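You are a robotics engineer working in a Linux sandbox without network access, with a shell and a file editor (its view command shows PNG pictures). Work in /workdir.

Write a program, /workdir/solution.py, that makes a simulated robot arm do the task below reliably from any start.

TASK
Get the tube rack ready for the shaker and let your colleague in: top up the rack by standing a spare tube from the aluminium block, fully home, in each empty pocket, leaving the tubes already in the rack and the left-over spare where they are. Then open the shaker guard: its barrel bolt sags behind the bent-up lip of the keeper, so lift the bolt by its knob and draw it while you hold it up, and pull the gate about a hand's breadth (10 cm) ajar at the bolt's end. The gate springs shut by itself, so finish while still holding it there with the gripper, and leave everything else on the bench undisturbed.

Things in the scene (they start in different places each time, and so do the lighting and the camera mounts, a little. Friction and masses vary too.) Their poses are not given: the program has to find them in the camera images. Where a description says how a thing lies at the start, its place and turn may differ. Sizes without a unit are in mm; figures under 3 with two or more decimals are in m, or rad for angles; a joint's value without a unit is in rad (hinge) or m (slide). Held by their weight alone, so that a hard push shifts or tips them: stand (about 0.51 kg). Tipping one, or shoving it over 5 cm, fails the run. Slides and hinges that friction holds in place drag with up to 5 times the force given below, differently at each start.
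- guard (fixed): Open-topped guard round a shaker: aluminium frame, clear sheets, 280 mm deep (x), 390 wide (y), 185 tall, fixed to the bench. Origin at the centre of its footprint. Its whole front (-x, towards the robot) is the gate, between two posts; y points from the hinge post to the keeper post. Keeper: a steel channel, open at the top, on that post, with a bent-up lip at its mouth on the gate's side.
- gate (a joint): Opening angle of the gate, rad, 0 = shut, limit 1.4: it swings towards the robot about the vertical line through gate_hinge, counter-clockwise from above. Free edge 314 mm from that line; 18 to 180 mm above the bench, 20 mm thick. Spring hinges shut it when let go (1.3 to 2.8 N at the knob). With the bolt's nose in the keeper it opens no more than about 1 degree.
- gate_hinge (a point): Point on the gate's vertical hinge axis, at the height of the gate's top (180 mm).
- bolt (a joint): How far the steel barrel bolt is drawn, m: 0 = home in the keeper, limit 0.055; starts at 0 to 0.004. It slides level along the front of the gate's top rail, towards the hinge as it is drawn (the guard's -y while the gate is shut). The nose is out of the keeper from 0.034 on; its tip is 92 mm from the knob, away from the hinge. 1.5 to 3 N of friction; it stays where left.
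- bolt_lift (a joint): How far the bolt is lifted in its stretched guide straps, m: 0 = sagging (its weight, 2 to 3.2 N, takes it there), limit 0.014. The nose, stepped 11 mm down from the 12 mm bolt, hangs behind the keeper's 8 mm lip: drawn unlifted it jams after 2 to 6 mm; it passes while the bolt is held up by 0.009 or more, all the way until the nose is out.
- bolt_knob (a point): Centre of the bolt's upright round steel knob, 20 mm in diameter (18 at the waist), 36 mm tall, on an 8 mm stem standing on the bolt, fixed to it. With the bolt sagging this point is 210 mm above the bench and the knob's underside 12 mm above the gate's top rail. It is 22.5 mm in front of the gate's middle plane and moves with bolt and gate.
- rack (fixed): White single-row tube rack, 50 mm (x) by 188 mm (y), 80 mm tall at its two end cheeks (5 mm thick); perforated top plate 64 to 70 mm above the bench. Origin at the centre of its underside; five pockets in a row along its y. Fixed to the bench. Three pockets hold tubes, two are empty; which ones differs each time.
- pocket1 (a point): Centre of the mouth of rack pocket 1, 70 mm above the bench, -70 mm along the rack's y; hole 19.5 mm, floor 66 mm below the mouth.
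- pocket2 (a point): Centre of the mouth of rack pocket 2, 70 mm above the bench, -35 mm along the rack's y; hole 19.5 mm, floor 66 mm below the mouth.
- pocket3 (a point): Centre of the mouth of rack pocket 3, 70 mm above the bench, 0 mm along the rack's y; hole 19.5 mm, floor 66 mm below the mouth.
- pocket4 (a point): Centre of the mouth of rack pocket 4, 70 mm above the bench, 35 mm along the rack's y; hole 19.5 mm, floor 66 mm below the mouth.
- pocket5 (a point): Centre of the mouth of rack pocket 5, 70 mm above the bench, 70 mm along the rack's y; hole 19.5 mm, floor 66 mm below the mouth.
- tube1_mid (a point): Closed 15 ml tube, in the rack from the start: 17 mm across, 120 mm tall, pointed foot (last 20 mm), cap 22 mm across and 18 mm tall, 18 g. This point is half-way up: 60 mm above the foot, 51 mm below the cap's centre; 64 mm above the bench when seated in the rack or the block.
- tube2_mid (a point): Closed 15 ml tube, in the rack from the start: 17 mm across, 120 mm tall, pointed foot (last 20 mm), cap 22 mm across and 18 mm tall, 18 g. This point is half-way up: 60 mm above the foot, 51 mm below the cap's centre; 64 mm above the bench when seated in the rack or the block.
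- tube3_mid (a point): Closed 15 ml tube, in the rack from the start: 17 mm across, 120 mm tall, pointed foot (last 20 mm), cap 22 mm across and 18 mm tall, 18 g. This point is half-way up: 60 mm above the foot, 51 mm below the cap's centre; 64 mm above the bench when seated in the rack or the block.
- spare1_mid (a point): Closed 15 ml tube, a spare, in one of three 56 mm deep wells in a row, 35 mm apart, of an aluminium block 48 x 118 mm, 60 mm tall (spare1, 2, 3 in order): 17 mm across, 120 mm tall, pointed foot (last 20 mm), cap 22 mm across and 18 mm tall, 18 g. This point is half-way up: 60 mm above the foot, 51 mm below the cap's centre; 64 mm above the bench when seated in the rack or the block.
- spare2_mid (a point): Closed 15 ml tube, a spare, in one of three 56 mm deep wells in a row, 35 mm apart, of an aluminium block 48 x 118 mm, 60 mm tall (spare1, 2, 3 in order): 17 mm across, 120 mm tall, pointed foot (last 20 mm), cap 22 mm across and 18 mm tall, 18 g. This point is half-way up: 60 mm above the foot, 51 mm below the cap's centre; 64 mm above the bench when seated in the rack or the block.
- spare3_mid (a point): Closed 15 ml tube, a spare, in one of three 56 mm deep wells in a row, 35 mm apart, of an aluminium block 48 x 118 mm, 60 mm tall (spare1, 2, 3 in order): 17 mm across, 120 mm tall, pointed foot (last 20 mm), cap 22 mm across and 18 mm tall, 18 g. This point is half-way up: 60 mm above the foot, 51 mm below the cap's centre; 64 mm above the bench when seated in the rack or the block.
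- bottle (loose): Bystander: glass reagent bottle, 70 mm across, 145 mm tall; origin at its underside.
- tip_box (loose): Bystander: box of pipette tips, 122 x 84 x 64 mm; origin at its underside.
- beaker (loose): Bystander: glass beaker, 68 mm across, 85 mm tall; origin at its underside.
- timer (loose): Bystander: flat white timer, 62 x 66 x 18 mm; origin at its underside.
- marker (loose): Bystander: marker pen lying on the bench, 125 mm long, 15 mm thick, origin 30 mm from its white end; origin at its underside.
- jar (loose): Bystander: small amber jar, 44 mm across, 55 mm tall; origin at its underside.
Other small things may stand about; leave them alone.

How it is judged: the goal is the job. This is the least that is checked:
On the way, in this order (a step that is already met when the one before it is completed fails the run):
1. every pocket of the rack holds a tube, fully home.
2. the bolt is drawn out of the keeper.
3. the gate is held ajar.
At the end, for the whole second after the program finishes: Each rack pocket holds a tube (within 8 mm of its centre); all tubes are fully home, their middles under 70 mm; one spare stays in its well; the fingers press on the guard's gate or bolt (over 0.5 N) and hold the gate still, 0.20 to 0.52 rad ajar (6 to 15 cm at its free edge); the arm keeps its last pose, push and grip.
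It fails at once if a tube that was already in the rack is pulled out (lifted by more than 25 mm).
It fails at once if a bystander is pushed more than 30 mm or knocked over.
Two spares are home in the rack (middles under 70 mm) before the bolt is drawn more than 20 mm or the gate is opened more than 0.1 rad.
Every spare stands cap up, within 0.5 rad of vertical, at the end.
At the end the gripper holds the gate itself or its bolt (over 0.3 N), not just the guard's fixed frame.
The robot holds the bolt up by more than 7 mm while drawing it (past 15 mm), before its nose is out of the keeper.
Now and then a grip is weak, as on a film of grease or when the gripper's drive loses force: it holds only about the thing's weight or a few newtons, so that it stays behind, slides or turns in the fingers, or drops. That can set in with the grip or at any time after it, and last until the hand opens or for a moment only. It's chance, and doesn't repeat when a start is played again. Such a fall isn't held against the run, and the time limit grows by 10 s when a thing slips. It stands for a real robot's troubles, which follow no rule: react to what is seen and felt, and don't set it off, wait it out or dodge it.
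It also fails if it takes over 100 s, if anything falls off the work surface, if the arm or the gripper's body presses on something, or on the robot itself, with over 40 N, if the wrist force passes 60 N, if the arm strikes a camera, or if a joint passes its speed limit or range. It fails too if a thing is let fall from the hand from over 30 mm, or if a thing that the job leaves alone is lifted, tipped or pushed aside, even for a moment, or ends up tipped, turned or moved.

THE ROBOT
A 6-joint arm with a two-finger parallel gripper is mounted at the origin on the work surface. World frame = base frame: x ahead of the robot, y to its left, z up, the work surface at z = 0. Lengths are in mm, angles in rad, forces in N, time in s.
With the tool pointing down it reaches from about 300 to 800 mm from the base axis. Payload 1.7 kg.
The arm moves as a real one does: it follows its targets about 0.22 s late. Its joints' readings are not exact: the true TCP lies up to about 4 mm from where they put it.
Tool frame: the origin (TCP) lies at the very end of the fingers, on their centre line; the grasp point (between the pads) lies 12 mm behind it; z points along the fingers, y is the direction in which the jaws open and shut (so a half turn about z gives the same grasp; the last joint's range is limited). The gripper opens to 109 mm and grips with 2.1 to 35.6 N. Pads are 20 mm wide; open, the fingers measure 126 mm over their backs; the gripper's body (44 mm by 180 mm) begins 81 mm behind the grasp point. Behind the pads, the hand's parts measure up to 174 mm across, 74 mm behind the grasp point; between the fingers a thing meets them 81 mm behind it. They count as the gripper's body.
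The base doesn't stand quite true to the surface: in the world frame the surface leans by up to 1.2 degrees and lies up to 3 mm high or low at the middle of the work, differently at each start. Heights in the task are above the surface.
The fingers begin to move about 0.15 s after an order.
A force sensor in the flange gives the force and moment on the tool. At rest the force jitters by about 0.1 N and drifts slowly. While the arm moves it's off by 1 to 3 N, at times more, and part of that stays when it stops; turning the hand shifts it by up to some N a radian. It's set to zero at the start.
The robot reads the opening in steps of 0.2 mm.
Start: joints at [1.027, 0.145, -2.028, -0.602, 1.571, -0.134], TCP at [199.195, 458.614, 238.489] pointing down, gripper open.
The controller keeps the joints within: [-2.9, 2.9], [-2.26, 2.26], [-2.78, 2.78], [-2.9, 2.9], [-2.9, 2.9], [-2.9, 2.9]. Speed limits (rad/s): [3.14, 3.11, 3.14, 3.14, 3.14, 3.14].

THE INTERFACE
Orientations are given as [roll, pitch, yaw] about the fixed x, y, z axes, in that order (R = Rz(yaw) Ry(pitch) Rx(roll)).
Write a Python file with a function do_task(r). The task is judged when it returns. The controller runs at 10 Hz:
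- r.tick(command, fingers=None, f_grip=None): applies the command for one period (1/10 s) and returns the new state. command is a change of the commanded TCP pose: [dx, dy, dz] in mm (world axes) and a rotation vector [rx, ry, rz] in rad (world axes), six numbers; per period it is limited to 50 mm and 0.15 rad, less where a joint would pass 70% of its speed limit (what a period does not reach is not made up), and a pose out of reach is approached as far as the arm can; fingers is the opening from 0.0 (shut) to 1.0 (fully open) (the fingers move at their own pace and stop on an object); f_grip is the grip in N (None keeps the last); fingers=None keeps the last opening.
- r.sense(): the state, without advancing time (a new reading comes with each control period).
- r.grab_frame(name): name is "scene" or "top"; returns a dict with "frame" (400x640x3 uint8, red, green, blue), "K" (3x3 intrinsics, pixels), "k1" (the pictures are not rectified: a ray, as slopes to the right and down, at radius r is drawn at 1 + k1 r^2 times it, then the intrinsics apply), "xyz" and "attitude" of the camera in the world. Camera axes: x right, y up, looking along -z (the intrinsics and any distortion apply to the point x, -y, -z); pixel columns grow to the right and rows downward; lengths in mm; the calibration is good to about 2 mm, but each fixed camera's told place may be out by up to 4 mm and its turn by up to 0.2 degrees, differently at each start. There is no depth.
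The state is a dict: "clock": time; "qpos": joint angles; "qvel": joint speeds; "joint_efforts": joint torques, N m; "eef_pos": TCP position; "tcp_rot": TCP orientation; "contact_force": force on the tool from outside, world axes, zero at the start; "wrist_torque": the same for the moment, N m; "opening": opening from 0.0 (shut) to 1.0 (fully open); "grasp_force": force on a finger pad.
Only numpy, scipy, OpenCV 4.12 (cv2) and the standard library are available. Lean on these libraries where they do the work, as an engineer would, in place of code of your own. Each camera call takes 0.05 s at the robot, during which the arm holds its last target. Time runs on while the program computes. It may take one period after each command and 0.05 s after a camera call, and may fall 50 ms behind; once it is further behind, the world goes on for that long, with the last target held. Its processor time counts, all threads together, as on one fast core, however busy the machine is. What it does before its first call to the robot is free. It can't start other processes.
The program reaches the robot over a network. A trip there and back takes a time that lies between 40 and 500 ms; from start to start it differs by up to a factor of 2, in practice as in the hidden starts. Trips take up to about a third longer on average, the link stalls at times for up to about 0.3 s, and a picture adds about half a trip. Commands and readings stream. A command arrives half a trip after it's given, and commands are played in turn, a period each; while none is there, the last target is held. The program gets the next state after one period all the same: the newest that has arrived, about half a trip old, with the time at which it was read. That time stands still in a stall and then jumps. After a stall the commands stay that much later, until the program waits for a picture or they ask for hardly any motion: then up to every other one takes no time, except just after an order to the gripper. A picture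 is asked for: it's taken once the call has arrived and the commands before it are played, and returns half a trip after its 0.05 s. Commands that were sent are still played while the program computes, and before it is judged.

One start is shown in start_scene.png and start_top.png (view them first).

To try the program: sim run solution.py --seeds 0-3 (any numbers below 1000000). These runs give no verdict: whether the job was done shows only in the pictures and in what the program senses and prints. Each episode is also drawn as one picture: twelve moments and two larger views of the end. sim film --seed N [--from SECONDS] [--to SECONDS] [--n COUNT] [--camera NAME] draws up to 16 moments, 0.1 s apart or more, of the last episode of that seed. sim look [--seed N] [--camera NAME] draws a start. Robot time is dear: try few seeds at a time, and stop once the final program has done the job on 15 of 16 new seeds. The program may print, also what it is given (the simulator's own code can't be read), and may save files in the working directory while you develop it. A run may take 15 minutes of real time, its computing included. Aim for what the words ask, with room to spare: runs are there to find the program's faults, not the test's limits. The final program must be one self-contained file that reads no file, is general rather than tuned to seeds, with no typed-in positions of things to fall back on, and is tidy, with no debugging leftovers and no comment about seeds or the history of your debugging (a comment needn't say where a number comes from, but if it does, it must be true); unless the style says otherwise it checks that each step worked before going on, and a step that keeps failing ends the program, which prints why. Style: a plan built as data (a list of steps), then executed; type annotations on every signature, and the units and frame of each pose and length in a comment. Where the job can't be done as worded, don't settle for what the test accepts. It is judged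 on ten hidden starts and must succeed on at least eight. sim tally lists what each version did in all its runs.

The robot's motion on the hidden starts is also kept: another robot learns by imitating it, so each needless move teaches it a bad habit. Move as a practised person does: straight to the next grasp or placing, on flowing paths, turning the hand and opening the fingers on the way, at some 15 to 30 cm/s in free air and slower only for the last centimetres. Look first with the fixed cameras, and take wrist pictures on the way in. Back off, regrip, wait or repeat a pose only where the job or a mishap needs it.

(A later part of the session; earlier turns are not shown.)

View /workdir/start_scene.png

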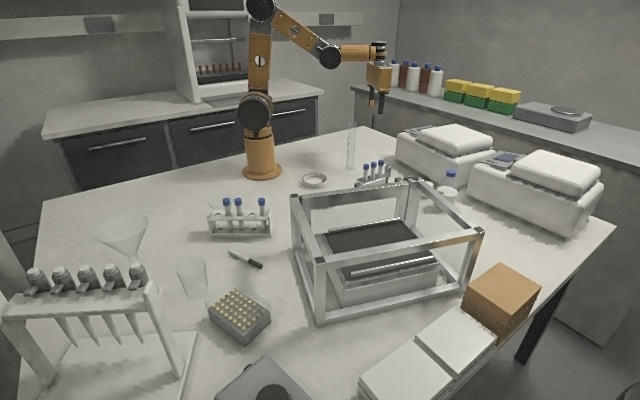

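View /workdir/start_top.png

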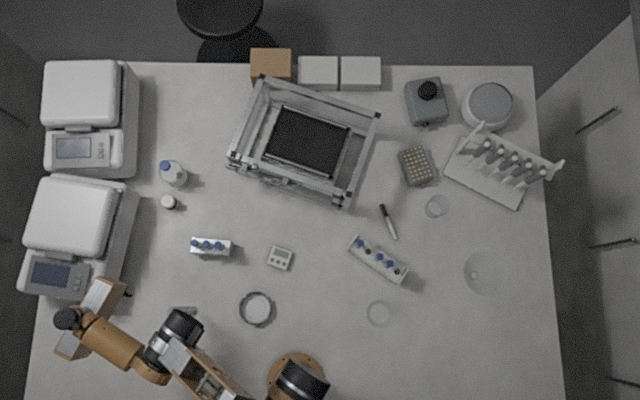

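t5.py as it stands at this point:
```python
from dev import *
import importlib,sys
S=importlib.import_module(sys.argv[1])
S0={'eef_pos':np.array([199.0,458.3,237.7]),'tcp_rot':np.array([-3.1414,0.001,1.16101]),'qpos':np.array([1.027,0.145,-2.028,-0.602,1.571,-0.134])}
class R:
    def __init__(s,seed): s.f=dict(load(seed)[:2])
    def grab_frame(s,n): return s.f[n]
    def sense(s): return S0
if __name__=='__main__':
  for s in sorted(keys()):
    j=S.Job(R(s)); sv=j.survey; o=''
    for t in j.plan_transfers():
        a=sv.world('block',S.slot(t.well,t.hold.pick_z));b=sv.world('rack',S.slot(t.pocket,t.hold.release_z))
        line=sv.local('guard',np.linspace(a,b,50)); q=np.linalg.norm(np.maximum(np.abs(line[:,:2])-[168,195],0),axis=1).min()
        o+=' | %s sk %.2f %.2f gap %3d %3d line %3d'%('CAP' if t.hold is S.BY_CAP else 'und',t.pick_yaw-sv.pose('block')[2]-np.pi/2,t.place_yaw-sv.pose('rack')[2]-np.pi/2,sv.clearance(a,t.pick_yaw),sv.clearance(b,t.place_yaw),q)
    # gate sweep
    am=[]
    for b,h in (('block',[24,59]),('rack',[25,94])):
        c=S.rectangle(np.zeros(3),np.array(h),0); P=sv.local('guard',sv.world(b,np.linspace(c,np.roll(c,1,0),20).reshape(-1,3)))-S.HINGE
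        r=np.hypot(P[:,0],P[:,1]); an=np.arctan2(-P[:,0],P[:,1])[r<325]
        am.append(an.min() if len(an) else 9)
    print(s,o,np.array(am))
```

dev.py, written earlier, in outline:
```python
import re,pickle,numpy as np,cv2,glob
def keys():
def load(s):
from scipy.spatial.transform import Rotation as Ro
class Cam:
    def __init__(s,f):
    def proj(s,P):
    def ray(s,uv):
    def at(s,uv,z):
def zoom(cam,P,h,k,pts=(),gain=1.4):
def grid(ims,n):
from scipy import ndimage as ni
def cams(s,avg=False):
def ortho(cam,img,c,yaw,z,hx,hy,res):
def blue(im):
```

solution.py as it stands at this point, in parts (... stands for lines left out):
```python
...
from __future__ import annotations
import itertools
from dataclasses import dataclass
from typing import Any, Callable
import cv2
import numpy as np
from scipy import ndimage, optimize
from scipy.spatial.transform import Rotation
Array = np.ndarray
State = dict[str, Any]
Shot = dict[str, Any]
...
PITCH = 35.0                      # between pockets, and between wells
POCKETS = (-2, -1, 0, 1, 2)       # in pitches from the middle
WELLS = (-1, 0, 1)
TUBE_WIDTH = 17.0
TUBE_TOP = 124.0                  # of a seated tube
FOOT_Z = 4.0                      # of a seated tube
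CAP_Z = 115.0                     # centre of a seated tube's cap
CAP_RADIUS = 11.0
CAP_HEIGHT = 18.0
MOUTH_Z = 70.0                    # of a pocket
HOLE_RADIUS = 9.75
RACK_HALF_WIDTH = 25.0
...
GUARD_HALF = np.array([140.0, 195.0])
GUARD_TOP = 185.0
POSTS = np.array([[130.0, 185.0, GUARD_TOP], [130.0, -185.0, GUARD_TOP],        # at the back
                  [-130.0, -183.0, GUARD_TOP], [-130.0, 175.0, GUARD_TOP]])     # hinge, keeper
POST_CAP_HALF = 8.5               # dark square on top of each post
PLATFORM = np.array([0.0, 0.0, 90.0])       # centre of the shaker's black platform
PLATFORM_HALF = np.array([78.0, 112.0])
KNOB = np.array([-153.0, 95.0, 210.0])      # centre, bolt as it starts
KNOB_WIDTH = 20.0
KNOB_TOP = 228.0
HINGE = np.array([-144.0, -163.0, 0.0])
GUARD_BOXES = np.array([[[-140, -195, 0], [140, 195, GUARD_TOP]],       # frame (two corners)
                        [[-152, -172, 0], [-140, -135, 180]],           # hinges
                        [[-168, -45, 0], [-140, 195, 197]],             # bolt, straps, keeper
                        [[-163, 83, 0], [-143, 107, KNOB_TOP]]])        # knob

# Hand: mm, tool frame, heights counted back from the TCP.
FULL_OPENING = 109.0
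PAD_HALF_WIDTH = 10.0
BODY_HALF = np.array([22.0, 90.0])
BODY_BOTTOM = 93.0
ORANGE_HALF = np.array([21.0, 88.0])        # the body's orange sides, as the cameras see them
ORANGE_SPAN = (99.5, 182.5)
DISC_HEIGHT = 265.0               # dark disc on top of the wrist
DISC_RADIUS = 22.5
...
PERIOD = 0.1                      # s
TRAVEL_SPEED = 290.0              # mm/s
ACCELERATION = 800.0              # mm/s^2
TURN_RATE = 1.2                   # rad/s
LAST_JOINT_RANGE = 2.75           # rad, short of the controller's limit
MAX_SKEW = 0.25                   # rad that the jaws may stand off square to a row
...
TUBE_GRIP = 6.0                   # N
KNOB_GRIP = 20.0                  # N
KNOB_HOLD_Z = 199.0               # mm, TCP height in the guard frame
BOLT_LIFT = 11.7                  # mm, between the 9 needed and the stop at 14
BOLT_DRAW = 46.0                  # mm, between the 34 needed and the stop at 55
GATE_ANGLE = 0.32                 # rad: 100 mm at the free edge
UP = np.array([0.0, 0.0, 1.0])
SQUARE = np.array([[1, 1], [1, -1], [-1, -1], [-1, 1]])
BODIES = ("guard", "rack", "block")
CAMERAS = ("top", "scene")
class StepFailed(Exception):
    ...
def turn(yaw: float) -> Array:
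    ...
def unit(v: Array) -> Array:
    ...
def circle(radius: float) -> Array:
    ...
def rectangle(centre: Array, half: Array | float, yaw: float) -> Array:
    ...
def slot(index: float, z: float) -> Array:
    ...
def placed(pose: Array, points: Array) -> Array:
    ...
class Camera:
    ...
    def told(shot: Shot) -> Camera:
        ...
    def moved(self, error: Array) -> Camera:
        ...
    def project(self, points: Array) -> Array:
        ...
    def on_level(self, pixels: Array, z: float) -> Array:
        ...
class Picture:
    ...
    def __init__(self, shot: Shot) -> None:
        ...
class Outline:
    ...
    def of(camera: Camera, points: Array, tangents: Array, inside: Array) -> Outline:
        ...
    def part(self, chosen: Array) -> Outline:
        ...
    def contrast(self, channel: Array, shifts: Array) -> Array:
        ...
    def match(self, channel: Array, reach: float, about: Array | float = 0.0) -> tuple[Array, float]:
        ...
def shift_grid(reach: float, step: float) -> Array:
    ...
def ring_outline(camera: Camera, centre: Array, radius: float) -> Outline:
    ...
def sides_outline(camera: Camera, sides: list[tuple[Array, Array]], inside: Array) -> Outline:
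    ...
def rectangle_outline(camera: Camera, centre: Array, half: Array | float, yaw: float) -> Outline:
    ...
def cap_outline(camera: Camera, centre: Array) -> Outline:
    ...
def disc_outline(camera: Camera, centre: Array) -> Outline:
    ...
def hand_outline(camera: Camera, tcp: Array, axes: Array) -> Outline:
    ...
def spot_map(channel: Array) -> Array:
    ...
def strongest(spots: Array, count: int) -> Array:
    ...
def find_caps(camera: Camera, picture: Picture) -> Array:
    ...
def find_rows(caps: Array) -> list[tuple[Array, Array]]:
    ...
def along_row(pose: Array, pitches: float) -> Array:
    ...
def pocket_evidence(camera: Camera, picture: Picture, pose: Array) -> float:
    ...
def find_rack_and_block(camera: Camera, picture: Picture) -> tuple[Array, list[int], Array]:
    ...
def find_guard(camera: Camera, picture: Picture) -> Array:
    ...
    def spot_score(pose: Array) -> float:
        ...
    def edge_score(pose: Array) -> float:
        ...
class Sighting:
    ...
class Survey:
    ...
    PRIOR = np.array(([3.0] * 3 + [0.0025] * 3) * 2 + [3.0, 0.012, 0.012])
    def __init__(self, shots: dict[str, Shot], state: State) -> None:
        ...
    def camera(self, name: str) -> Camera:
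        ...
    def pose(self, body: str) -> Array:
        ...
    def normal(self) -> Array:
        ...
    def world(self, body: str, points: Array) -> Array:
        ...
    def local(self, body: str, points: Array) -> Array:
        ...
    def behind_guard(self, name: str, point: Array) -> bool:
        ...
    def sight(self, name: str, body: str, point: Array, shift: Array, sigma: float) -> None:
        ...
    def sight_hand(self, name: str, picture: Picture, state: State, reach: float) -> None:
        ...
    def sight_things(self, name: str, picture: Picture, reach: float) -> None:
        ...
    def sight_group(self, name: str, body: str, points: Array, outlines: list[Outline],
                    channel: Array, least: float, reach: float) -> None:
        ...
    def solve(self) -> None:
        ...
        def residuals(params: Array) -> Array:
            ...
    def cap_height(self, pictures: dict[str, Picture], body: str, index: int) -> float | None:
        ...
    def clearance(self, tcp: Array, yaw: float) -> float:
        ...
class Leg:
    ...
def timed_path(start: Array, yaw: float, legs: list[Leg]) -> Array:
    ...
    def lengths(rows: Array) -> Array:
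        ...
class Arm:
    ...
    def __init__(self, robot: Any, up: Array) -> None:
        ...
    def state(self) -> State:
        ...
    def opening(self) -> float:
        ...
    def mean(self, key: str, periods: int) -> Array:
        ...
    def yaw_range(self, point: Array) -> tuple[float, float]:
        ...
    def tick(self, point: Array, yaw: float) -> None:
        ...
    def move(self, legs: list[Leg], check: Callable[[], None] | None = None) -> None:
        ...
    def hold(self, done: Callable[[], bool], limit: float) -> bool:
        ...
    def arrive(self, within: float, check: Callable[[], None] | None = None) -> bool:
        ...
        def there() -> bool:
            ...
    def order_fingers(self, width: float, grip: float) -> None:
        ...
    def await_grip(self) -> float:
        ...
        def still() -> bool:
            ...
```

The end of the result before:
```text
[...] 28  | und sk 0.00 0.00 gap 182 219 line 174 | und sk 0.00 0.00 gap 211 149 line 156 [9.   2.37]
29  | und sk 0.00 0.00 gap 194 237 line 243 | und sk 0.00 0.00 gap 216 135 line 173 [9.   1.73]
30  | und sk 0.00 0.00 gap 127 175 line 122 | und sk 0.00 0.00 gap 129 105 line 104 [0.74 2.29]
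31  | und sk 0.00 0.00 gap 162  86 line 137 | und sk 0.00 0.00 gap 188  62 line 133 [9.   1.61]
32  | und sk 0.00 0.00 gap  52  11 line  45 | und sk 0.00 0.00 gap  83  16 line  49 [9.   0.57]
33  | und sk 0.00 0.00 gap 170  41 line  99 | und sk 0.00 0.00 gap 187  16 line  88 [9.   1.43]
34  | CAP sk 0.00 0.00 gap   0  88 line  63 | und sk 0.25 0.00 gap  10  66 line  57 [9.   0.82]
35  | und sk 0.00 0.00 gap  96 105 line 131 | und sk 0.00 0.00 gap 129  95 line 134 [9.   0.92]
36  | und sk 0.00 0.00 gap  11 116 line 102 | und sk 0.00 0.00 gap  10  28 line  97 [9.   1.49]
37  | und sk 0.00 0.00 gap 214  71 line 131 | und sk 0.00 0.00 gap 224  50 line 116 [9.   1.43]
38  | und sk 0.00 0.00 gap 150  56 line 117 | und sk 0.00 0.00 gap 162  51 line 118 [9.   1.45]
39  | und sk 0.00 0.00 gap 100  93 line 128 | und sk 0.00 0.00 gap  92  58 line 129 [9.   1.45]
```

```bash
cd /workdir; sed -i 's/\[-140, 195, 197\]\]/[-140, 195, 188]]/' base.py; cat base.py job.py > try1.py; python3 t5.py try1 | grep CAP; sim run try1.py --seeds 0-3; cat > sh2.py <<'E'
from dev import *
import sys
st=pickle.load(open('data/r%s.pkl'%keys()[int(sys.argv[1])],'rb'))[0]
for s in st:
    if float(sys.argv[2])<=s['clock']<float(sys.argv[3]):
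        R=Ro.from_euler('z',s['tcp_rot'][2]-np.pi/2).as_matrix()
        print('%.1f'%s['clock'],s['eef_pos'].round(1),'F',(s['contact_force']@R).round(1),(s['wrist_torque']@R*1000).round(),'%.1f %.1f'%(s['opening']*109,s['grasp_force']))
E
python3 sh2.py 0 2 10
```

```text
23  | CAP sk 0.00 0.00 gap  77  14 line  56 | und sk 0.00 0.00 gap  78  14 line  96 [9.   0.77]
34  | CAP sk 0.00 0.00 gap   8  88 line  63 | und sk 0.25 0.00 gap  10  66 line  57 [9.   0.82]
seed 0: ran (27.64 s, 0.14 s of it while the program computed)
  peaks (forces smoothed over 0.04 s; joint_speed as a share of its limit): {'wrist_N': 6.53, 'joint_speed': 0.44}
  printed:
    Transfer(well=-1, pocket=-2, hold=Hold(pick_z=65.5, release_z=74.5, width=17.0), pick_yaw=np.float64(1.8461375943278546), place_yaw=np.float64(1.7508325710881403))
    aside [0. 0. 0.]
    rack est moved [-0.16598226 -1.47044612  0.65471958] at release [ 0.29836187  0.763517   74.98670715] block [ 0.02159003 -1.05630524  0.57597197]
    Transfer(well=0, pocket=-1, hold=Hold(pick_z=65.5, release_z=74.5, width=17.0), pick_yaw=np.float64(1.8461375943278546), place_yaw=np.float64(1.7508325710881403))
    aside [0. 0. 0.]
    rack est moved [-0.15034551 -0.39706672  0.21113981] at release [ 0.2392449   0.08680415 75.27025639] block [-0.06108985 -0.24530693  0.259109  ]
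    -2 0.0
    -1 0.0
    0 0.0
    1 0.0
    2 0.0
seed 1: ran (25.39 s, 0.15 s of it while the program computed)
  peaks (forces smoothed over 0.04 s; joint_speed as a share of its limit): {'wrist_N': 10.23, 'joint_speed': 0.35}
  printed:
    Transfer(well=-1, pocket=-1, hold=Hold(pick_z=65.5, release_z=74.5, width=17.0), pick_yaw=np.float64(1.407963689199874), place_yaw=np.float64(1.5363267654498918))
    aside [-0.95381441 -0.12719447  0.        ]
    rack est moved [ 0.10793094 -1.61469688  0.35369792] at release [-6.51126212e-02  1.00417459e+00  7.56139670e+01] block [ 0.23071728 -1.06401948  0.18181341]
    Transfer(well=0, pocket=1, hold=Hold(pick_z=65.5, release_z=74.5, width=17.0), pick_yaw=np.float64(1.407963689199874), place_yaw=np.float64(1.5363267654498918))
    aside [-0.09741737  0.08289452  0.        ]
    rack est moved [-0.14597184 -0.79927662  0.07112582] at release [ 0.41341488  0.99035239 75.63837591] block [-0.02648911 -0.36122249 -0.01588597]
    -2 0.0
    -1 0.0
    0 0.0
    1 0.0
    2 0.0
seed 2: ran (26.03 s, 0.16 s of it while the program computed)
  peaks (forces smoothed over 0.04 s; joint_speed as a share of its limit): {'wrist_N': 5.73, 'joint_speed': 0.36}
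  printed:
    Transfer(well=-1, pocket=-1, hold=Hold(pick_z=65.5, release_z=74.5, width=17.0), pick_yaw=np.float64(1.5127422433372852), place_yaw=np.float64(1.7624526053333043))
    aside [-1.65796374 -0.25825089  0.        ]
    rack est moved [-0.41213791 -2.22429774  0.83766824] at release [ 0.52310757  1.26980736 75.660067  ] block [ 0.02435309 -1.68269511  0.59726823]
    Transfer(well=0, pocket=1, hold=Hold(pick_z=65.5, release_z=74.5, width=17.0), pick_yaw=np.float64(1.5127422433372852), place_yaw=np.float64(1.7624526053333043))
    aside [-0.88453555  0.09065772  0.        ]
    rack est moved [-0.29166297 -1.35306478  0.49448369] at release [ 0.27807494  1.16718375 75.55469139] block [ 0.03545475 -0.88385258  0.44159146]
    -2 0.0
    -1 0.0
    0 0.0
    1 0.0
    2 0.0
seed 3: ran (25.99 s, 0.13 s of it while the program computed)
  peaks (forces smoothed over 0.04 s; joint_speed as a share of its limit): {'wrist_N': 5.73, 'joint_speed': 0.4}
  printed:
    Transfer(well=-1, pocket=0, hold=Hold(pick_z=65.5, release_z=74.5, width=17.0), pick_yaw=np.float64(1.6361146899874157), place_yaw=np.float64(2.0837125120545448))
    aside [-1.4698263  -0.29882182  0.        ]
    rack est moved [-0.84143211 -2.52204313  0.81540219] at release [ 0.9522082   0.87599797 75.76804645] block [-0.13413389 -1.93087667  0.50922403]
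    Transfer(well=0, pocket=2, hold=Hold(pick_z=65.5, release_z=74.5, width=17.0), pick_yaw=np.float64(1.6361146899874157), place_yaw=np.float64(2.0837125120545448))
    aside [-0.14021757  0.00399751  0.        ]
    rack est moved [-0.00781055 -0.53339137  0.04040206] at release [ 0.8119107   0.38118591 75.73194191] block [ 0.22496565 -0.21569516  0.0721545 ]
    -2 0.0
    -1 0.0
    0 0.0
    1 0.0
    2 0.0
seed 0 drawn, picture: /workdir/pics/film_48_0.png
seed 1 drawn, picture: /workdir/pics/film_48_1.png
seed 2 drawn, picture: /workdir/pics/film_48_2.png
seed 3 drawn, picture: /workdir/pics/film_48_3.png
4 run
2.0 [361.9 299.4 220.3] F [-3.1  0.7  0.7] [ -2. 142.   1.] 42.0 0.0
2.2 [368.2 292.8 197.5] F [-4.4  0.9 -0.1] [ 10. 136.   1.] 42.0 0.0
2.3 [369.9 291.2 180. ] F [-4.7  1.1  0.8] [ 19. 173.   3.] 42.0 0.0
2.4 [370.5 290.8 165.7] F [-4.1  0.1 -0.4] [ -8. 139.  20.] 42.0 0.0
2.5 [371.  290.7 145.9] F [-3.9  1.   0.3] [ 16. 153.  10.] 42.0 0.0
2.6 [371.1 290.8 130.3] F [-4.   0.8  0.6] [ 17. 141.  12.] 42.0 0.0
2.7 [371.  290.8 113.4] F [-4.5  1.   0.1] [ 16. 159.   4.] 42.0 0.0
2.7 [370.7 290.6 100.9] F [-4.   1.5 -0.9] [ 32. 159.   9.] 42.0 0.0
2.9 [370.3 290.4  88.2] F [-4.6  0.8  0.1] [ 16. 153.   7.] 42.0 0.0
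3.0 [370.1 290.3  80.9] F [-3.8  1.2  0.4] [ 26. 134.   2.] 42.0 0.0
3.1 [369.5 290.   77.3] F [-3.1  0.6 -0.3] [ 13. 102.   7.] 42.0 0.0
3.2 [369.3 289.9  76. ] F [-4.1  0.2 -0.7] [ 11. 138.   9.] 42.0 0.0
3.3 [369.1 289.8  75.3] F [-3.8  0.5  0.6] [ 12. 142.  -1.] 42.0 0.0
3.5 [368.6 289.6  74.2] F [-4.8  1.3  0.3] [ 33. 157.   6.] 40.2 0.0
3.8 [368.4 289.5  73.9] F [-4.6  1.1  0.1] [ 31. 144.   1.] 16.8 6.0
3.9 [368.4 289.5  73.9] F [-4.7  1.1  0.4] [ 24. 156.   5.] 16.8 6.0
4.0 [368.4 289.5  73.9] F [-4.6  1.   0.4] [ 29. 168.  10.] 16.8 6.0
4.1 [368.4 289.5  73.9] F [-4.6  1.2  0.4] [ 22. 165.  -1.] 16.8 6.0
4.2 [367.4 288.9  75.2] F [-4.4  1.  -1.1] [ 33. 127.  -2.] 16.8 6.0
4.3 [365.4 287.8  81.8] F [-3.8  0.4 -1.8] [71. 19.  1.] 16.8 6.0
4.4 [365.3 287.7  94.7] F [-4.3  0.8 -2.2] [29. 93.  8.] 16.8 6.0
4.5 [366.2 288.2 117.4] F [-4.   1.5 -1.5] [ 23. 135.   1.] 16.8 6.0
4.6 [367.1 288.4 139.7] F [-3.2  1.9 -1.7] [ 32. 123.   9.] 16.8 6.0
4.7 [368.2 285.7 164.9] F [-4.3  0.8 -1.5] [ 70. 131.  -5.] 16.8 6.0
4.8 [369.4 278.8 183.6] F [-4.1  0.9 -0.9] [ 57. 105.   4.] 16.8 6.0
4.9 [372.1 264.2 201.5] F [-4.4  1.   0. ] [ 67. 137.   2.] 16.8 6.0
5.0 [376.6 246.3 213.4] F [-4.   1.1  0.7] [ 44. 149.  -0.] 16.8 6.0
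5.1 [381.7 224.9 219.7] F [-4.2  0.8 -1. ] [ 53. 139.   9.] 16.8 6.0
5.2 [385.7 199.7 220.9] F [-5.3 -0.4 -0.6] [ 26. 161.   5.] 16.8 6.0
5.3 [390.2 172.9 221.2] F [-3.5  0.1 -0.3] [ 44. 136.   6.] 16.8 6.0
5.4 [394.6 147.7 221.2] F [-4.   1.3  0.4] [ 31. 130.  -5.] 16.8 6.0
5.5 [399.7 117.6 221. ] F [-4.6  1.7 -0. ] [ 56. 144. -12.] 16.8 6.0
5.5 [402.9  99.  220.8] F [-3.9  0.8 -0.3] [ 31. 132.  -4.] 16.8 6.0
5.7 [409.1  61.8 220.6] F [-2.2  0.8  0.7] [12. 96.  5.] 16.8 6.0
5.8 [412.2  36.3 220.4] F [-4.1  0.8 -0.4] [ 42. 133.  -5.] 16.8 6.0
5.9 [415.4   8.7 219.4] F [-3.7  0.4 -0.1] [ 29. 125.   4.] 16.8 6.0
6.0 [420.5 -21.3 219.1] F [-3.  1.  1.] [ 50. 147.  -4.] 16.8 6.0
6.1 [424.8 -46.7 218.8] F [-2.9  1.2 -0.6] [ 34. 112.   1.] 16.8 6.0
6.2 [430.  -76.7 218.5] F [-4.   0.5  0.6] [  6. 101.   4.] 16.8 6.0
6.2 [433.9 -99.2 218.4] F [-4.5  1.   0.1] [ 22. 128.  -4.] 16.8 6.0
6.4 [ 438.2 -127.3  216.8] F [-3.9  0.4 -0.1] [  5. 107.  -0.] 16.8 6.0
6.5 [ 440.5 -147.6  211.6] F [-4.9  0.5  0.2] [ 12. 143.   0.] 16.8 6.0
6.5 [ 443.2 -162.1  204.3] F [-5.1  0.   0.2] [  1. 142.   7.] 16.8 6.0
6.7 [ 447.  -176.1  190.7] F [-2.3  0.7  0.6] [-11. 109.  -6.] 16.8 6.0
6.8 [ 448.3 -182.7  173.3] F [-3.9 -0.5 -0.9] [-26. 126.  17.] 16.8 6.0
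6.9 [ 447.9 -184.6  159.3] F [-4.1  1.4  0.3] [ 34. 147.   1.] 16.8 6.0
7.0 [ 447.9 -185.3  150.9] F [-4.5  0.2 -0.1] [ -9. 150.   8.] 16.8 6.0
7.1 [ 448.2 -186.   144.5] F [-4.2  0.9  0.5] [ 29. 152.   4.] 16.8 6.0
7.2 [ 448.4 -186.6  138.7] F [-3.2  0.8  1.2] [  6. 125.   6.] 16.8 6.0
7.3 [ 448.3 -186.9  132.6] F [-3.7  0.8 -0.3] [ 12. 121.   6.] 16.8 6.0
7.4 [ 448.1 -187.1  126.2] F [-3.5  0.9  0.3] [ 16. 139.   5.] 16.8 6.0
7.5 [ 448.1 -187.2  121.2] F [-3.4  0.2 -0.4] [-15.  97.   9.] 16.8 6.0
7.6 [ 448.  -187.2  113.8] F [-3.4  0.8  0.1] [ 16. 128.  11.] 16.8 6.0
7.7 [ 447.9 -187.2  106.9] F [-3.7  1.1 -0.5] [ 33. 114.  -3.] 16.8 6.0
7.8 [ 447.8 -187.2  101.2] F [-3.8  0.6  0.1] [  3. 114.   7.] 16.8 6.0
7.9 [ 447.8 -187.2   93.8] F [-2.9  0.2  0.9] [  1. 105.  -0.] 16.8 6.0
8.0 [ 447.6 -187.1   86.5] F [-4.1  0.2  0.3] [ 11. 126.   4.] 16.8 6.0
8.1 [ 447.4 -186.9   81.6] F [-3.   0.7 -0.4] [ 13. 115.  10.] 16.8 6.0
8.1 [ 447.3 -186.8   79.3] F [-3.9  0.8  0.3] [ 34. 122.   2.] 16.8 6.0
8.4 [ 447.8 -187.2   78.7] F [-4.6  0.2  0.5] [ 11. 195.   9.] 21.1 0.2
8.5 [ 447.8 -187.2   78.6] F [-3.7  0.5  0.7] [  7. 138.   1.] 32.2 0.0
8.6 [ 447.7 -187.1   78.4] F [-4.   0.2  0.1] [ 12. 148.   5.] 33.8 0.0
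8.7 [ 447.7 -187.1   78.3] F [-3.8  0.4  0.5] [  6. 141.   5.] 34.0 0.0
8.8 [ 447.7 -187.1   78.3] F [-4.   0.4  0.6] [ 16. 143.  -7.] 34.7 0.0
8.9 [ 447.3 -186.9   79. ] F [-3.8  0.2  0.3] [ -1. 118.  12.] 40.4 0.0
9.0 [ 444.8 -185.4   84.3] F [-3.9 -0.4 -0.4] [ -5. 131.  15.] 41.8 0.0
9.1 [ 445.1 -185.5   99.4] F [-2.9  0.5 -0.7] [ 0. 99.  8.] 42.0 0.0
9.2 [ 445.9 -186.   115.7] F [-4.7  0.3 -1. ] [  4. 141.  14.] 42.0 0.0
9.3 [ 446.3 -185.9  140.1] F [-2.4  0.1 -0.7] [-33.  85.  10.] 42.0 0.0
9.4 [ 445.5 -181.6  157.5] F [-3.9  0.4  0.4] [-36. 140.  -1.] 42.0 0.0
9.5 [ 444.2 -173.   170.4] F [-4.9  0.2 -1. ] [ -8. 175.  17.] 42.0 0.0
9.6 [ 443.7 -154.9  185. ] F [-2.6 -2.3  0.9] [-73. 124.  23.] 42.0 0.0
9.7 [ 440.1 -134.6  188.5] F [-4.1  0.  -0.2] [-26. 129.   6.] 42.0 0.0
9.8 [ 435.8 -110.2  189.7] F [-3.8  0.   0.8] [-17. 150.   9.] 42.0 0.0
9.9 [431.1 -83.3 190.1] F [-3.6  0.7 -1.2] [-16. 112.  18.] 42.0 0.0
```

View /workdir/pics/film_48_2.png

```bash
cd /workdir; python3 sh2.py 1 19.5 30; python3 sh2.py 2 2.7 8.6 | awk 'NR<20||NR>40'; sim tally
```

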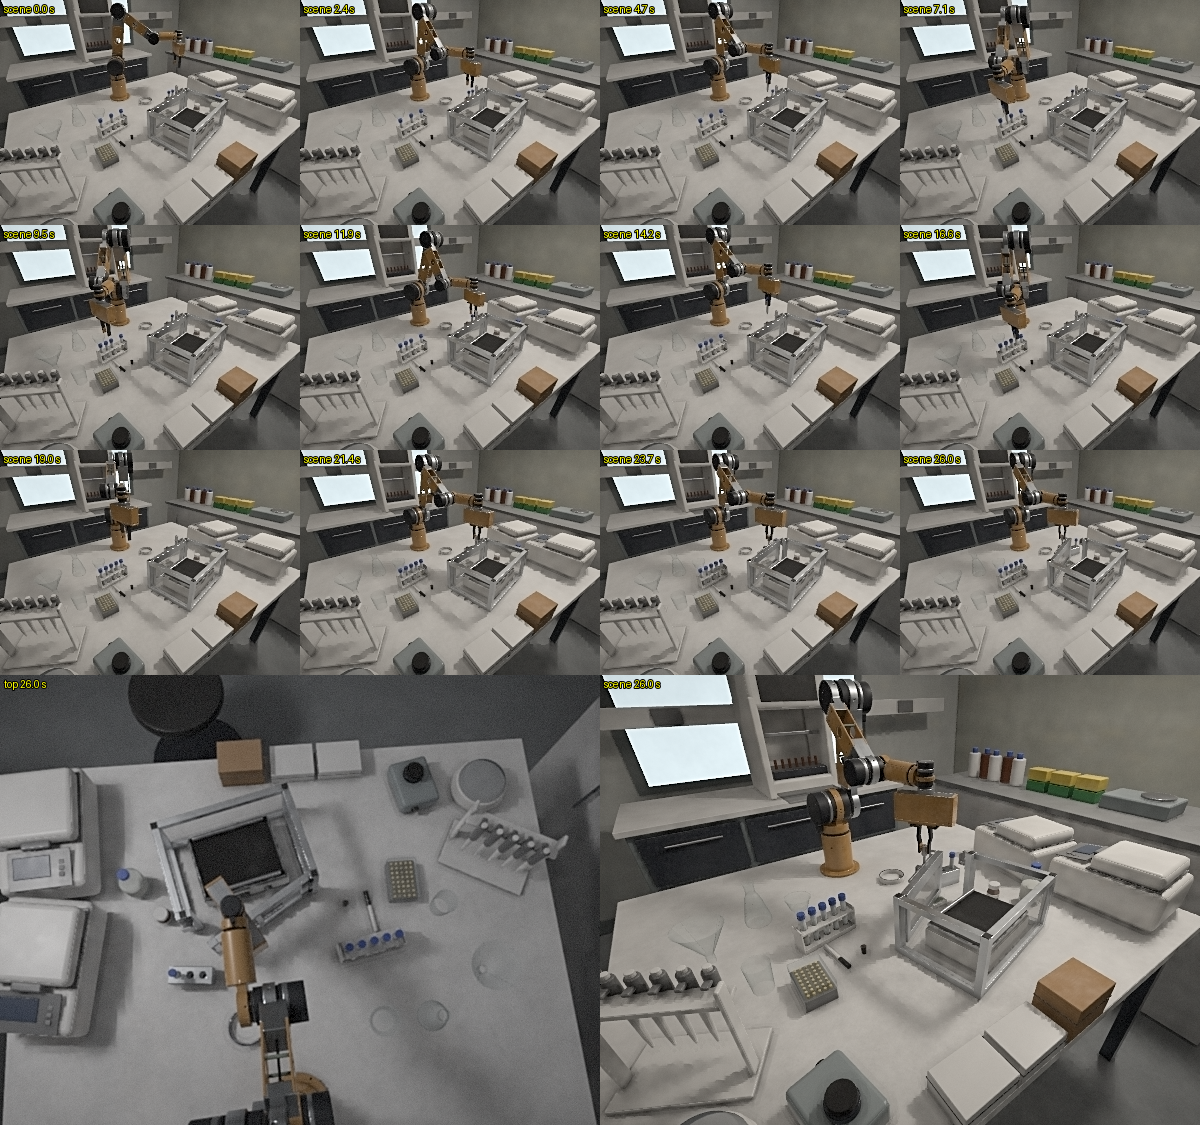

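```text
19.6 [559.5 191.2 206.1] F [3.2 1.9 0.1] [ 13. -25. -39.] 44.0 0.0
19.7 [559.2 191.4 202.2] F [2.3 2.6 0.5] [ 17. -21. -39.] 44.0 0.0
19.8 [559.2 191.8 201.2] F [ 2.5  1.7 -0.3] [  1. -19. -21.] 44.0 0.0
19.9 [559.2 191.9 200.9] F [ 2.6  1.6 -0.2] [  9. -22. -19.] 44.0 0.0
20.1 [558.9 192.  200.1] F [2.4 2.  0. ] [ 13. -26. -28.] 40.6 0.0
20.3 [558.7 192.  199.8] F [-4.1  3.4  7.4] [ 201. 1497.  -90.] 19.8 20.0
20.4 [558.7 192.  199.8] F [-4.1  3.2  6.7] [ 156. 1502.  -91.] 19.8 20.0
20.6 [558.7 192.  199.8] F [-4.3  3.1  6.6] [ 173. 1502.  -89.] 19.8 20.0
20.6 [558.7 192.  199.8] F [-4.2  3.1  6.9] [ 179. 1502.  -95.] 19.8 20.0
20.7 [558.4 191.9 199.8] F [-1.1  0.7  4.1] [-281.  794.  -42.] 19.8 20.0
20.9 [557.2 191.6 201.3] F [ 3.  -0.9 -4.6] [-542. -284.   76.] 19.8 20.0
20.9 [557.6 191.8 205.1] F [ 1.2  2.1 -3.4] [-108.  223.    8.] 19.8 20.0
21.1 [557.9 191.9 208.3] F [-0.4  2.3 -3.4] [108. 529. -11.] 19.8 20.0
21.1 [558.1 191.9 209.4] F [-1.   2.8 -4.1] [221. 665. -24.] 19.8 20.0
21.2 [558.2 192.  210. ] F [-1.1  3.2 -4. ] [284. 829. -49.] 19.8 20.0
21.4 [558.3 192.1 210.4] F [-2.   4.4 -3.6] [398. 945. -53.] 19.8 20.0
21.4 [558.3 192.1 210.5] F [-2.5  4.5 -3.5] [448. 985. -77.] 19.8 20.0
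21.6 [558.5 191.9 210.6] F [-2.4  6.2 -3. ] [ 626. 1100. -185.] 19.8 20.0
21.6 [559.3 190.2 210.8] F [-4.2  5.3 -3.7] [ 607. 1166. -197.] 19.8 20.0
21.7 [560.8 186.7 211.3] F [-3.4  6.  -3. ] [ 604. 1256. -203.] 19.8 20.0
21.9 [563.3 181.  212.1] F [-4.   5.9 -2.6] [ 615. 1366. -197.] 19.8 20.0
21.9 [565.  177.3 212.6] F [-4.4  5.8 -3.5] [ 614. 1452. -187.] 19.8 20.0
22.1 [567.3 172.1 213.5] F [-3.9  5.3 -2.9] [ 627. 1571. -210.] 19.8 20.0
22.1 [569.3 167.6 213.8] F [-4.4  6.  -2.8] [ 634. 1643. -187.] 19.8 20.0
22.2 [570.6 164.6 213.8] F [-4.6  5.7 -2.3] [ 621. 1706. -202.] 19.8 20.0
22.4 [573.1 158.8 213.6] F [-5.4  5.7 -1.9] [ 616. 1754. -203.] 19.8 20.0
22.4 [574.3 155.4 213.6] F [-3.4  5.4 -3.2] [ 588. 1373. -251.] 19.8 20.0
22.5 [574.4 153.2 213.3] F [ 4.4  6.1 -2.2] [ 634.   10. -417.] 19.8 20.0
22.6 [571.3 150.3 211.8] F [ 3.3  5.2 -2.5] [ 569.   62. -473.] 19.8 20.0
22.7 [565.4 146.1 210.8] F [ 3.8  4.5 -2.8] [ 552.    9. -371.] 19.8 20.0
22.8 [560.6 142.8 210.8] F [ 4.6  4.8 -2.6] [ 501.    6. -382.] 19.8 20.0
22.9 [554.3 138.4 210.5] F [ 5.1  4.6 -1.5] [ 364.   12. -402.] 19.8 20.0
23.1 [548.9 134.3 210.2] F [ 4.9  4.  -3.2] [ 213.   -3. -408.] 19.8 20.0
23.1 [544.  130.5 209.9] F [ 5.   2.6 -2.8] [  91.   -2. -435.] 19.8 20.0
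23.2 [538.4 125.8 209.6] F [ 4.5  1.3 -2.4] [ -82.  -11. -452.] 19.8 20.0
23.4 [533.4 121.2 209.3] F [ 4.5  0.9 -2.2] [-234.  -12. -480.] 19.8 20.0
23.4 [529.2 117.2 209.2] F [ 5.1  0.2 -3.1] [-390.   -8. -466.] 19.8 20.0
23.5 [526.  113.9 209. ] F [ 5.6 -0.1 -2.8] [-488.    7. -430.] 19.8 20.0
23.6 [524.4 112.3 208.6] F [ 5.  -1.4 -2.4] [-552.  -43. -394.] 19.8 20.0
23.8 [523.2 111.4 207.7] F [ 5.7 -1.  -2.7] [-550. -116. -375.] 19.8 20.0
23.9 [522.7 111.1 207.3] F [ 5.9 -2.  -2.3] [-559. -168. -360.] 19.8 20.0
23.9 [522.5 110.9 207.2] F [ 6.6 -1.6 -3. ] [-571. -189. -344.] 19.8 20.0
2.7 [373.2 239.2 109.2] F [ 1.4  0.9 -1.2] [-11.  10.   1.] 42.0 0.0
2.8 [372.7 239.   94.8] F [-0.9  0.6 -1.1] [-19.  -4.   0.] 42.0 0.0
2.9 [372.5 238.9  84.3] F [-0.1  0.6 -0.7] [-13.  11.   4.] 42.0 0.0
3.0 [372.4 238.8  77.5] F [ 0.3 -0.5  0.2] [-10.   9.  -7.] 42.0 0.0
3.1 [372.3 238.9  73.9] F [0.3 0.3 0.4] [-8. -2.  5.] 42.0 0.0
3.2 [372.4 238.9  72.6] F [ 0.3 -0.6  0.7] [-8. -2. -4.] 42.0 0.0
3.3 [372.4 239.   72. ] F [ 0.8 -0.4  1.3] [-1.  1. -0.] 42.0 0.0
3.5 [372.2 238.9  71.3] F [ 0.9 -0.   0.8] [-23.  -1.   2.] 41.4 0.0
3.6 [372.1 238.9  70.9] F [ 0.8 -0.4  0.9] [-18. -12.  -6.] 19.9 0.0
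3.8 [372.1 238.9  70.8] F [ 0.3 -0.3  2.1] [-21.  36.  -7.] 16.8 6.0
3.9 [372.1 238.9  70.8] F [ 0.4 -0.2  2.5] [-21.  57.  -7.] 16.8 6.0
4.0 [372.  239.   70.8] F [ 0.6 -0.3  2.7] [-59. -16. -11.] 16.8 6.0
4.0 [371.4 239.   71.3] F [ 1.6 -0.7 -0.2] [-4. -7. -6.] 16.8 6.0
4.1 [369.5 238.1  75.3] F [ 0.6  0.1 -1. ] [  87. -157.  -11.] 16.8 6.0
4.2 [368.2 237.6  87.5] F [ 1.5  0.5 -1.8] [  59. -118.    8.] 16.8 6.0
4.3 [368.7 237.8 106.4] F [-0.2  0.3 -1.6] [-8. 11.  8.] 16.8 6.0
4.5 [369.7 238.2 130.2] F [ 0.5  1.4 -1.1] [-15.   8.   7.] 16.8 6.0
4.5 [370.1 237.4 152.4] F [-0.2  0.4 -0.2] [18.  4. 16.] 16.8 6.0
4.7 [370.9 230.8 176.3] F [ 0.1 -0.2  0.2] [35. 16. -4.] 16.8 6.0
6.8 [ 426.8 -264.5  171.6] F [1.1 0.1 0.7] [-66.  -3.   7.] 16.8 6.0
6.9 [ 426.7 -267.   157.9] F [0.6 0.8 0.2] [-35.   2.  12.] 16.8 6.0
7.0 [ 426.6 -267.9  147.1] F [ 0.4  1.  -0.4] [-31.  -3.  12.] 16.8 6.0
7.2 [ 426.8 -268.8  139.8] F [1.  0.8 0.8] [-18.  -0.  25.] 16.8 6.0
7.2 [ 426.7 -269.9  134. ] F [-0.6  0.5  0.4] [-23. -11.   2.] 16.8 6.0
7.3 [ 426.4 -270.5  128. ] F [ 0.   1.6 -0.1] [-18.  11.  27.] 16.8 6.0
7.4 [ 426.1 -270.9  122.6] F [0.1 0.  0.2] [-19.  -1.  10.] 16.8 6.0
7.5 [ 425.9 -271.2  116.3] F [-1.1  0.1  1.2] [ -8. 191.  10.] 16.8 6.0
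7.6 [ 425.5 -271.5  110.5] F [-3.   0.4  2.2] [  9. 811.  12.] 17.0 6.1
7.8 [ 425.3 -271.3  103. ] F [-2.5  0.4  0.5] [-10. 696.  16.] 17.0 6.1
7.8 [ 425.2 -271.3   96. ] F [-4.   0.5  1.1] [  4. 840.  16.] 17.0 6.1
8.0 [ 425.1 -271.3   89.2] F [-5.   0.2  2. ] [ 20. 995.   1.] 17.0 6.1
8.1 [ 424.8 -271.1   82.4] F [-4.2  1.3  2.2] [  -6. 1079.   26.] 17.0 6.1
8.2 [ 424.5 -270.8   76.8] F [-4.2 -0.4  1.4] [-47. 970.   3.] 17.0 6.0
8.2 [ 424.4 -270.7   73.9] F [-4.7  0.7  1.4] [-68. 958.  15.] 17.0 6.0
8.3 [ 424.4 -270.9   73.3] F [-4.9  0.3  1.1] [   7. 1059.    4.] 17.0 6.0
8.5 [ 425.  -270.7   73.3] F [0.5 0.3 0.2] [  0. -24.   5.] 18.7 0.0
version 1, cap.py: 2 runs, on seeds 0-1; peak wrist force 0 N, highest fall 0 mm, largest shift of a thing to be left alone 0 mm
version 2, cap.py: 40 runs, on seeds 0-39; peak wrist force 0 N, highest fall 0 mm, largest shift of a thing to be left alone 0 mm
version 3, ex1.py: 1 runs, on seeds 0; peak wrist force 1 N, highest fall 0 mm, largest shift of a thing to be left alone 0 mm
version 4, ex2.py: 1 runs, on seeds 3; peak wrist force 26 N, highest fall 1 mm, largest shift of a thing to be left alone 0 mm
version 5, try1.py: 4 runs, on seeds 0-3; peak wrist force 10 N, highest fall 1 mm, largest shift of a thing to be left alone 5 mm
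The program as it stands hasn't run.
```

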